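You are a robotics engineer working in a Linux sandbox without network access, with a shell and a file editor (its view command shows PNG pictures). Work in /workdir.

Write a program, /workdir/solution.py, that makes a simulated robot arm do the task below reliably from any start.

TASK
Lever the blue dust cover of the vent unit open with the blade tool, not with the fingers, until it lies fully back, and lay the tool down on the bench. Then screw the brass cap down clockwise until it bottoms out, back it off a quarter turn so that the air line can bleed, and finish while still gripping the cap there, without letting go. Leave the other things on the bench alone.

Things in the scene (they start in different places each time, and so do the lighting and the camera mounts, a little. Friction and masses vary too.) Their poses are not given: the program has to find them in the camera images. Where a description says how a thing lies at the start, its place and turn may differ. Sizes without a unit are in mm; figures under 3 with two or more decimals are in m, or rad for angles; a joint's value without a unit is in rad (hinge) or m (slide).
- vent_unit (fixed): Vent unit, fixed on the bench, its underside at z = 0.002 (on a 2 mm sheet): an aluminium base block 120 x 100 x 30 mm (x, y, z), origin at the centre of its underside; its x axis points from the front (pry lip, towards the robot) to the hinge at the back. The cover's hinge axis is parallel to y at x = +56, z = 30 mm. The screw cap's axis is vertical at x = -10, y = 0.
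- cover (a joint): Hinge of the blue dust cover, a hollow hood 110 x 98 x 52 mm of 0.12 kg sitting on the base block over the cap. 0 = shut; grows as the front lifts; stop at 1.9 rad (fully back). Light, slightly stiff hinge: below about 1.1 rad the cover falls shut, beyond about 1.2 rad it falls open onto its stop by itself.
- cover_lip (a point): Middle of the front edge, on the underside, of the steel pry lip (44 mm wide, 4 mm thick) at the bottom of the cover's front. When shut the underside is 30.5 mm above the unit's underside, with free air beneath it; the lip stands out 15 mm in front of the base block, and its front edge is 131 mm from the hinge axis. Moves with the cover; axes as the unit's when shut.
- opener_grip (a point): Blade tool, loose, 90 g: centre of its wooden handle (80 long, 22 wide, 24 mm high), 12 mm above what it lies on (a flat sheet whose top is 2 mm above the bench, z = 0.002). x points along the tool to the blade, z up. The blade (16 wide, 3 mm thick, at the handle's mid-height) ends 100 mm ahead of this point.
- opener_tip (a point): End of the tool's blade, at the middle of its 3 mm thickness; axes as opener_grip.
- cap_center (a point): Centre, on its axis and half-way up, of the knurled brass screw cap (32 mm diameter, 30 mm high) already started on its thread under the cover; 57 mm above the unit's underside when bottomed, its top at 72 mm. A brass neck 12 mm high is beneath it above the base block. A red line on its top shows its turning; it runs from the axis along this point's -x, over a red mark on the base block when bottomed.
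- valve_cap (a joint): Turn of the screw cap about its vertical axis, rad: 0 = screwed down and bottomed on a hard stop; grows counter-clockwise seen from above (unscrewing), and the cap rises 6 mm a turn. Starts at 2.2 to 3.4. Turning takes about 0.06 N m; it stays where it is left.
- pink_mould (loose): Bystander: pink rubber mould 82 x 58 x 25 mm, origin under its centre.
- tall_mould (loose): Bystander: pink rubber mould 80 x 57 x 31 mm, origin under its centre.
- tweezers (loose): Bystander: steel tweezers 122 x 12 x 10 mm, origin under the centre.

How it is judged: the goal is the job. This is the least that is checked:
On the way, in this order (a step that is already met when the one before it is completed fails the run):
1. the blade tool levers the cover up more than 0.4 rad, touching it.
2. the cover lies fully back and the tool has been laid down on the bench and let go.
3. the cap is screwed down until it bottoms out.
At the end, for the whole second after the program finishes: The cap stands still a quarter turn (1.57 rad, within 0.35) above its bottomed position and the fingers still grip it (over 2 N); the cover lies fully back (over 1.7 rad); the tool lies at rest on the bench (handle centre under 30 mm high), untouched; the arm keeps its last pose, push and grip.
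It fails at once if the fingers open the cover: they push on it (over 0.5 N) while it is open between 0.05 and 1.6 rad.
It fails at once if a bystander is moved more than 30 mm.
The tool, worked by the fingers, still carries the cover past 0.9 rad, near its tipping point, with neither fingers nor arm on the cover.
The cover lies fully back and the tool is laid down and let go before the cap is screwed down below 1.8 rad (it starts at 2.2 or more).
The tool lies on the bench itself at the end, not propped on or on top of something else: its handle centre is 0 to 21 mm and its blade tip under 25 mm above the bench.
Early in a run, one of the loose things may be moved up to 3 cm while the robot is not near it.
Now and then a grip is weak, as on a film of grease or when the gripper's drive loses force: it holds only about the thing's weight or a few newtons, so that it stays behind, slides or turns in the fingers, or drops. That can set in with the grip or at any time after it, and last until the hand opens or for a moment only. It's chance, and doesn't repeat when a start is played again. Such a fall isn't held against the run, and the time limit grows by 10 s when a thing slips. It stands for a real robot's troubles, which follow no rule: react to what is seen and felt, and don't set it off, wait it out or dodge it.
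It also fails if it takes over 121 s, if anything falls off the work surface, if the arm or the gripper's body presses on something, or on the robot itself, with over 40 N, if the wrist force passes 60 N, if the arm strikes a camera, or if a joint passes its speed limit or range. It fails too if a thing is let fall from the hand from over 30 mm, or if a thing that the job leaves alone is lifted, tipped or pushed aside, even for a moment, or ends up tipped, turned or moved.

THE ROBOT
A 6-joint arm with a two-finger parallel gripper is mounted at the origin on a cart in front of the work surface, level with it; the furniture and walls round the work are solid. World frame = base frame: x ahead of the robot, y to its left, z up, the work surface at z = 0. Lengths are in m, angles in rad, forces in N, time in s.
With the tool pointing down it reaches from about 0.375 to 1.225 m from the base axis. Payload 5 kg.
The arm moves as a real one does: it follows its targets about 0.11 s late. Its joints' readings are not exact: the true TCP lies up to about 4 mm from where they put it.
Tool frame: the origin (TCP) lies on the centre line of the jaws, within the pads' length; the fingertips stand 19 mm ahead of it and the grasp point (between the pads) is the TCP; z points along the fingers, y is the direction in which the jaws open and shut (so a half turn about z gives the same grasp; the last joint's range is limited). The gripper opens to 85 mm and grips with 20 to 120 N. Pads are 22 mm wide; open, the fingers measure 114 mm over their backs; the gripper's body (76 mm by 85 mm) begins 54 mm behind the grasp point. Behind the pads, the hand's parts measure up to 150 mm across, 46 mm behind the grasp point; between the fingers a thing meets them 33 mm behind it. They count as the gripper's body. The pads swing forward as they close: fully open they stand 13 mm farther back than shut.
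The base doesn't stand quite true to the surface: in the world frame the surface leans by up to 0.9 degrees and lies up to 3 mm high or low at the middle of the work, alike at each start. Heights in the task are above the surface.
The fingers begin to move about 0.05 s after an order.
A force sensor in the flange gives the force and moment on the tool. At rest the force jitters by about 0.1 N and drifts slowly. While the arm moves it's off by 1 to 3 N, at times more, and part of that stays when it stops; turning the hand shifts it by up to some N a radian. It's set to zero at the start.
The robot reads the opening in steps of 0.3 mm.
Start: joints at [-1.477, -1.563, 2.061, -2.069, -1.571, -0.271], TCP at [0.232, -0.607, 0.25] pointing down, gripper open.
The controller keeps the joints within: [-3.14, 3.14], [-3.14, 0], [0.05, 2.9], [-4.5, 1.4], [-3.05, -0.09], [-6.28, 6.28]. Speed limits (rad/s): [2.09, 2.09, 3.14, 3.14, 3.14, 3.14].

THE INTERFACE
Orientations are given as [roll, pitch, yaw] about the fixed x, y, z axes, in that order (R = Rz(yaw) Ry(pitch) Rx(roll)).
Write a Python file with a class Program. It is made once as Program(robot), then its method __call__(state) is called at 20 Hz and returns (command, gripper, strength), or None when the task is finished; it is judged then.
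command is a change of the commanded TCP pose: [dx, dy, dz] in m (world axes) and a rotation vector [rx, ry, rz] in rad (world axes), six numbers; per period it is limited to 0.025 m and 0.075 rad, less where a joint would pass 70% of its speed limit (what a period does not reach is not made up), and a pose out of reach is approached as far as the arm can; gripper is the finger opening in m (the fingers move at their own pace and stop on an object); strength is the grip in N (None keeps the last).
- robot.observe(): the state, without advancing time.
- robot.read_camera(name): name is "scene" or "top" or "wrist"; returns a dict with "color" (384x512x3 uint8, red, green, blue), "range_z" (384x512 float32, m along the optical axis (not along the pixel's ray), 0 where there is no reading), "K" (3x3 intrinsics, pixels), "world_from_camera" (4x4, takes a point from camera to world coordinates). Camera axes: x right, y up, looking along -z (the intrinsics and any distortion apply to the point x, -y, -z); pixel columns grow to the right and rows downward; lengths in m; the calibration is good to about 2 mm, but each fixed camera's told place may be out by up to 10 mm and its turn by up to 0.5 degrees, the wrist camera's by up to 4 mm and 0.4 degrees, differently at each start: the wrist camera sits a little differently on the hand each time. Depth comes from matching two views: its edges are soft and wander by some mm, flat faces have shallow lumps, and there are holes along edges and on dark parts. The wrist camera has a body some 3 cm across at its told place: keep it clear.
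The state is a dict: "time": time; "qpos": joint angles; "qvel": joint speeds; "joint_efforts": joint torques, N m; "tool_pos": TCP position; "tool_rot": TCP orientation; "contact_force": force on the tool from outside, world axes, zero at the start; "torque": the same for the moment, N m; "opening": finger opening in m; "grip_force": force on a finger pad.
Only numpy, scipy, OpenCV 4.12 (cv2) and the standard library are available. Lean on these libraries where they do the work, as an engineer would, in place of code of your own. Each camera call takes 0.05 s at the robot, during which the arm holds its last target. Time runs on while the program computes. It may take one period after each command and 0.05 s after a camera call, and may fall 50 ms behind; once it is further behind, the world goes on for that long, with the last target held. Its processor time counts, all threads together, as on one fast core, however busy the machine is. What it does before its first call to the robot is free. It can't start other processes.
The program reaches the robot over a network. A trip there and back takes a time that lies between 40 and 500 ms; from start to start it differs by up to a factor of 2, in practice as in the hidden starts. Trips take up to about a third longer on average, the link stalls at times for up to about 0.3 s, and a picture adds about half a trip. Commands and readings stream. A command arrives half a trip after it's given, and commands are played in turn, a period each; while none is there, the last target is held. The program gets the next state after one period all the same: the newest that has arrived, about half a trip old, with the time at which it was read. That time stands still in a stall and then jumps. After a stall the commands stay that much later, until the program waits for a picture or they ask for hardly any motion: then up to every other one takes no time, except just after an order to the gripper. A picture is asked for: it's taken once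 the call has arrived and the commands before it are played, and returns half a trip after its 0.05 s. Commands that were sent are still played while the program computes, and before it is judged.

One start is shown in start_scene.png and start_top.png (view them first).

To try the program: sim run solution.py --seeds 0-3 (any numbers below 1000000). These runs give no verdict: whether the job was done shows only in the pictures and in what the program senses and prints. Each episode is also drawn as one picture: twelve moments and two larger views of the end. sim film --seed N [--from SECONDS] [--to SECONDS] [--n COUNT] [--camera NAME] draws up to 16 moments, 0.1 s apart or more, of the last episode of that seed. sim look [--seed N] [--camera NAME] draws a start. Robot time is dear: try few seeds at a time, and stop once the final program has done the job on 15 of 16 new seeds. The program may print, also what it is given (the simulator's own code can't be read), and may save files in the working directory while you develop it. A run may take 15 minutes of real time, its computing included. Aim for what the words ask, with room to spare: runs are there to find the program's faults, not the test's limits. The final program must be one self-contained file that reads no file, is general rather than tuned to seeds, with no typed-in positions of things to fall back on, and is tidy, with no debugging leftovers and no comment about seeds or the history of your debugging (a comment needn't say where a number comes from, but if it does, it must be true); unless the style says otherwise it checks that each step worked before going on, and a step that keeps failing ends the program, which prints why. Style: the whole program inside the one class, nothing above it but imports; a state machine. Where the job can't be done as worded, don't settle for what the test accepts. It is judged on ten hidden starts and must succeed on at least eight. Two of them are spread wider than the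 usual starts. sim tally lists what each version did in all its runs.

View /workdir/start_scene.png

View /workdir/start_top.png

```bash
cd /workdir; ls -la; sim --help; sim run --help; sim film --help; sim look --help; nproc; python3 -c "import numpy,scipy,cv2;print(numpy.__version__,scipy.__version__,cv2.__version__)"; python3 -c "import matplotlib"
```

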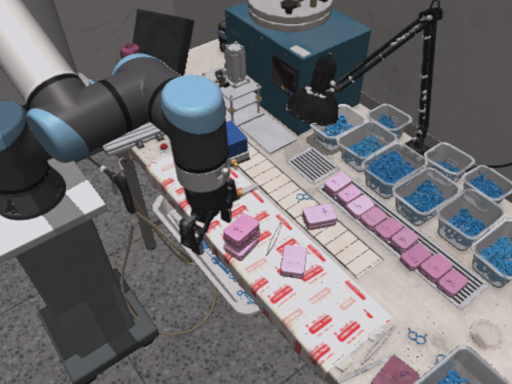

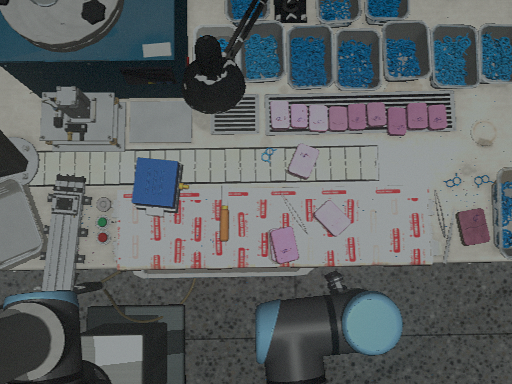

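```text
total 648
drwxr-xr-x  3 agent agent   4096 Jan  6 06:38 .
drwxr-xr-x 23 root  root    4096 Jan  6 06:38 ..
drwxr-xr-x  2 agent agent   4096 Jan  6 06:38 pics
-rw-r--r--  1 agent agent 304274 Jan  1  1970 start_scene.png
-rw-r--r--  1 agent agent 341950 Jan  1  1970 start_top.png
usage: sim [-h] {run,look,film,tally} ...

positional arguments:
  {run,look,film,tally}

options:
  -h, --help            show this help message and exit
usage: sim run [-h] [--seeds SEEDS] [--film] program

positional arguments:
  program

options:
  -h, --help     show this help message and exit
  --seeds SEEDS
  --film
usage: sim film [-h] [--seed SEED] [--from START] [--to STOP] [--n N]
                [--camera CAMERA]

options:
  -h, --help       show this help message and exit
  --seed SEED
  --from START
  --to STOP
  --n N
  --camera CAMERA
usage: sim look [-h] [--seed SEED] [--camera CAMERA]

options:
  -h, --help       show this help message and exit
  --seed SEED
  --camera CAMERA
4
2.3.5 1.16.1 4.12.0
Traceback (most recent call last):
  File "<string>", line 1, in <module>
    import matplotlib
ModuleNotFoundError: No module named 'matplotlib'
```

```bash
cd /workdir; for s in 1 2 3 4 5 6; do sim look --seed $s --camera top; done; sim look --seed 1 --camera wrist; sim look --seed 1;  ls pics; sim tally
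```

```text
picture: /workdir/pics/look_1.png
picture: /workdir/pics/look_2.png
picture: /workdir/pics/look_3.png
picture: /workdir/pics/look_4.png
picture: /workdir/pics/look_5.png
picture: /workdir/pics/look_6.png
picture: /workdir/pics/look_7.png
picture: /workdir/pics/look_8.png
look_1.png
look_2.png
look_3.png
look_4.png
look_5.png
look_6.png
look_7.png
look_8.png
no runs yet
```

```bash
cd /workdir; python3 -c "
import cv2,numpy as np
I=[cv2.imread(f'pics/look_{i}.png') for i in range(1,9)]
print([i.shape for i in I])
I=[cv2.resize(i,(512,384)) for i in I]
cv2.imwrite('m.png',np.vstack([np.hstack(I[i:i+3]) for i in (0,3)]+[np.hstack(I[6:8]+[I[0]*0])]))"
```

View /workdir/m.png

```text
[(384, 512, 3), (384, 512, 3), (384, 512, 3), (384, 512, 3), (384, 512, 3), (384, 512, 3), (384, 512, 3), (384, 512, 3)]
```

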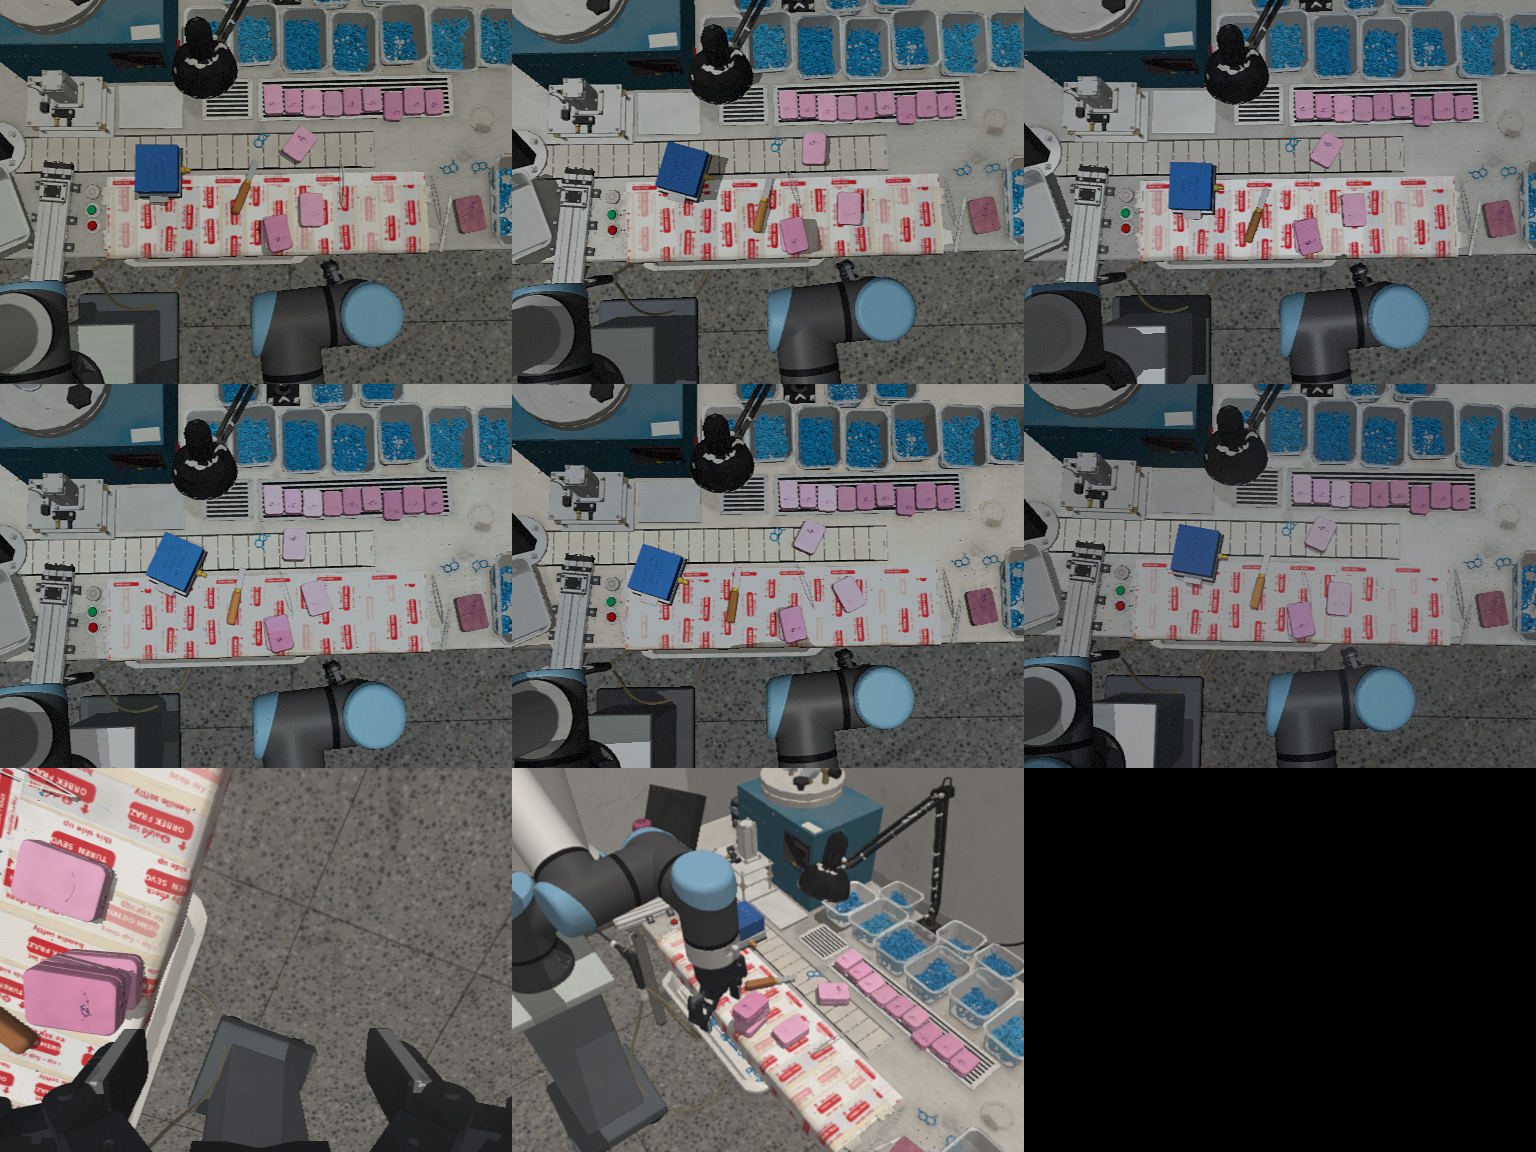

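```bash
cd /workdir; mkdir -p d; cat > probe.py <<'E'
import numpy as np, pickle, time
class Program:
    def __init__(s, robot):
        s.r=robot; s.n=0
    def __call__(s, st):
        s.n+=1
        if s.n==1:
            print(st)
            d={}
            for c in ('top','scene','wrist'):
                d[c]=s.r.read_camera(c); print(c,d[c].keys(),d[c]['K'],d[c]['world_from_camera'], s.r.observe()['time'])
            d['st']=st
            pickle.dump(d,open('/workdir/d/p0.pkl','wb'))
        print(st['time'])
        if s.n>5: return None
        return np.zeros(6),0.085,None
E
sim run probe.py --seeds 1; ls d
```

```text
seed 1: ran (2.6 s)
  peaks (forces smoothed over 0.04 s; joint_speed as a share of its limit): {'wrist_N': 0.05, 'joint_speed': 0.0}
  printed:
    {'time': 0.0, 'qpos': array([-1.47699886, -1.56329669,  2.06120105, -2.0688048 , -1.57079868,
           -0.27099664]), 'qvel': array([ 8.44455331e-05,  1.30949722e-04, -4.38261488e-04, -2.02536094e-04,
            9.90491783e-04,  4.27402878e-04]), 'joint_efforts': array([ 3.03817706e-01, -4.27030888e+01, -4.12934654e+01, -4.11800363e+00,
            9.49457892e-04,  4.94528850e-03]), 'tool_pos': array([ 0.23189354, -0.60724784,  0.250344  ]), 'tool_rot': array([ 3.14156252e+00, -9.96792241e-05, -1.20600222e+00]), 'contact_force': array([0., 0., 0.]), 'torque': array([0.00508438, 0.00338939, 0.00191585]), 'grip_force': 0.0, 'opening': 0.085408}
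    top dict_keys(['color', 'range_z', 'K', 'world_from_camera']) [[559.61645245   0.         249.86157534]
     [  0.         559.61645245 189.4770656 ]
     [  0.           0.           1.        ]] [[-0.01907445  0.99485432 -0.09950396  0.32522324]
     [-0.99977554 -0.01806106  0.01107531 -0.41860461]
     [ 0.00922117  0.09969288  0.99497553  1.3616263 ]
     [ 0.          0.          0.          1.        ]] 0.225
    scene dict_keys(['color', 'range_z', 'K', 'world_from_camera']) [[484.58468084   0.         263.82983473]
     [  0.         484.58468084 194.75564643]
     [  0.           0.           1.        ]] [[ 7.98530625e-01  4.32544149e-01 -4.18633969e-01 -2.86395720e-02]
     [-6.01953855e-01  5.74525802e-01 -5.54591435e-01 -1.12870507e+00]
     [ 6.30737107e-04  6.94856576e-01  7.19148066e-01  9.72766510e-01]
     [ 0.00000000e+00  0.00000000e+00  0.00000000e+00  1.00000000e+00]] 0.55
    wrist dict_keys(['color', 'range_z', 'K', 'world_from_camera']) [[368.37211155   0.         252.17687241]
     [  0.         368.37211155 195.48011046]
     [  0.           0.           1.        ]] [[-0.93470157  0.34131434  0.09918416  0.26036245]
     [-0.35543164 -0.89847095 -0.2577175  -0.6712742 ]
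     [ 0.0011514  -0.27614214  0.96111612  0.37419742]
     [ 0.          0.          0.          1.        ]] 0.8583
    0.0
    0.9167
    0.95
    1.0083
    1.0417
    1.1083
seed 1 drawn, picture: /workdir/pics/film_1_1.png
1 run
p0.pkl
```

```bash
cd /workdir; cat > u.py <<'E'
import numpy as np, cv2, pickle
from scipy.spatial.transform import Rotation as Ro
def cloud(c):
    z=c['range_z'];K=c['K'];T=c['world_from_camera']
    v,u=np.mgrid[:384,:512]
    P=np.stack([(u-K[0,2])/K[0,0]*z,-(v-K[1,2])/K[1,1]*z,-z],-1)
    return P@T[:3,:3].T+T[:3,3], z>0
def hm(cs,x0,x1,y0,y1,res,zmax):
    H=np.full((int((x1-x0)/res),int((y1-y0)/res)),-1.);C=np.zeros(H.shape+(3,),np.uint8)
    for c in cs:
        P,ok=cloud(c);p=P[ok];col=c['color'][ok]
        o=np.argsort(p[:,2]);p=p[o];col=col[o]
        i=((x1-p[:,0])/res).astype(int);j=((y1-p[:,1])/res).astype(int)
        m=(i>=0)&(i<H.shape[0])&(j>=0)&(j<H.shape[1])
        i,j,p,col=i[m],j[m],p[m],col[m]
        m=p[:,2]>H[i,j]
        H[i[m],j[m]]=p[m,2];C[i[m],j[m]]=col[m]
    V=cv2.applyColorMap((np.clip(H/zmax,0,1)*255).astype(np.uint8),cv2.COLORMAP_JET);V[H==-1]=0
    return H,V,C[...,::-1]
E
python3 -c "
from u import *
d=pickle.load(open('d/p0.pkl','rb'))
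H,V,C=hm([d['top'],d['scene']],0,1.1,-0.9,0.4,0.005,0.5)
o=[cv2.resize(a,None,fx=3,fy=3,interpolation=0) for a in (V,C)]
for a in o:
  for x in np.arange(0,1.1,.1): cv2.putText(a,'%.1f'%x,(0,int((1.1-x)*600)),0,.4,(255,255,255)); cv2.line(a,(25,int((1.1-x)*600)),(780,int((1.1-x)*600)),(128,128,128))
  for y in np.arange(-.9,.4,.1): cv2.putText(a,'%.1f'%y,(int((.4-y)*600),650),0,.4,(255,255,255));cv2.line(a,(int((.4-y)*600),0),(int((.4-y)*600),640),(128,128,128))
cv2.imwrite('m.png',np.hstack(o))
st=d['st'];T=np.eye(4);T[:3,:3]=Ro.from_euler('xyz',st['tool_rot']).as_matrix();T[:3,3]=st['tool_pos']
print(np.linalg.inv(T)@d['wrist']['world_from_camera'])
P,ok=cloud(d['top']); V=cv2.applyColorMap((np.clip((P[...,2]+.02)/.12,0,1)*255).astype(np.uint8),cv2.COLORMAP_JET);V[~ok]=0
cv2.imwrite('m2.png',np.vstack([cv2.resize(a[110:280,80:380],None,fx=4,fy=4,interpolation=0) for a in (V,d['top']['color'][...,::-1])]))
"
```

View /workdir/m.png

View /workdir/m2.png

```text
[[-1.41792345e-03  9.61087808e-01  2.76239416e-01  6.99820734e-02]
 [ 9.99998366e-01  1.67252707e-03 -6.86086871e-04 -3.74999437e-03]
 [-1.12140763e-03  2.76237992e-01 -9.61088609e-01 -1.23846566e-01]
 [ 0.00000000e+00  0.00000000e+00  0.00000000e+00  1.00000000e+00]]
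```

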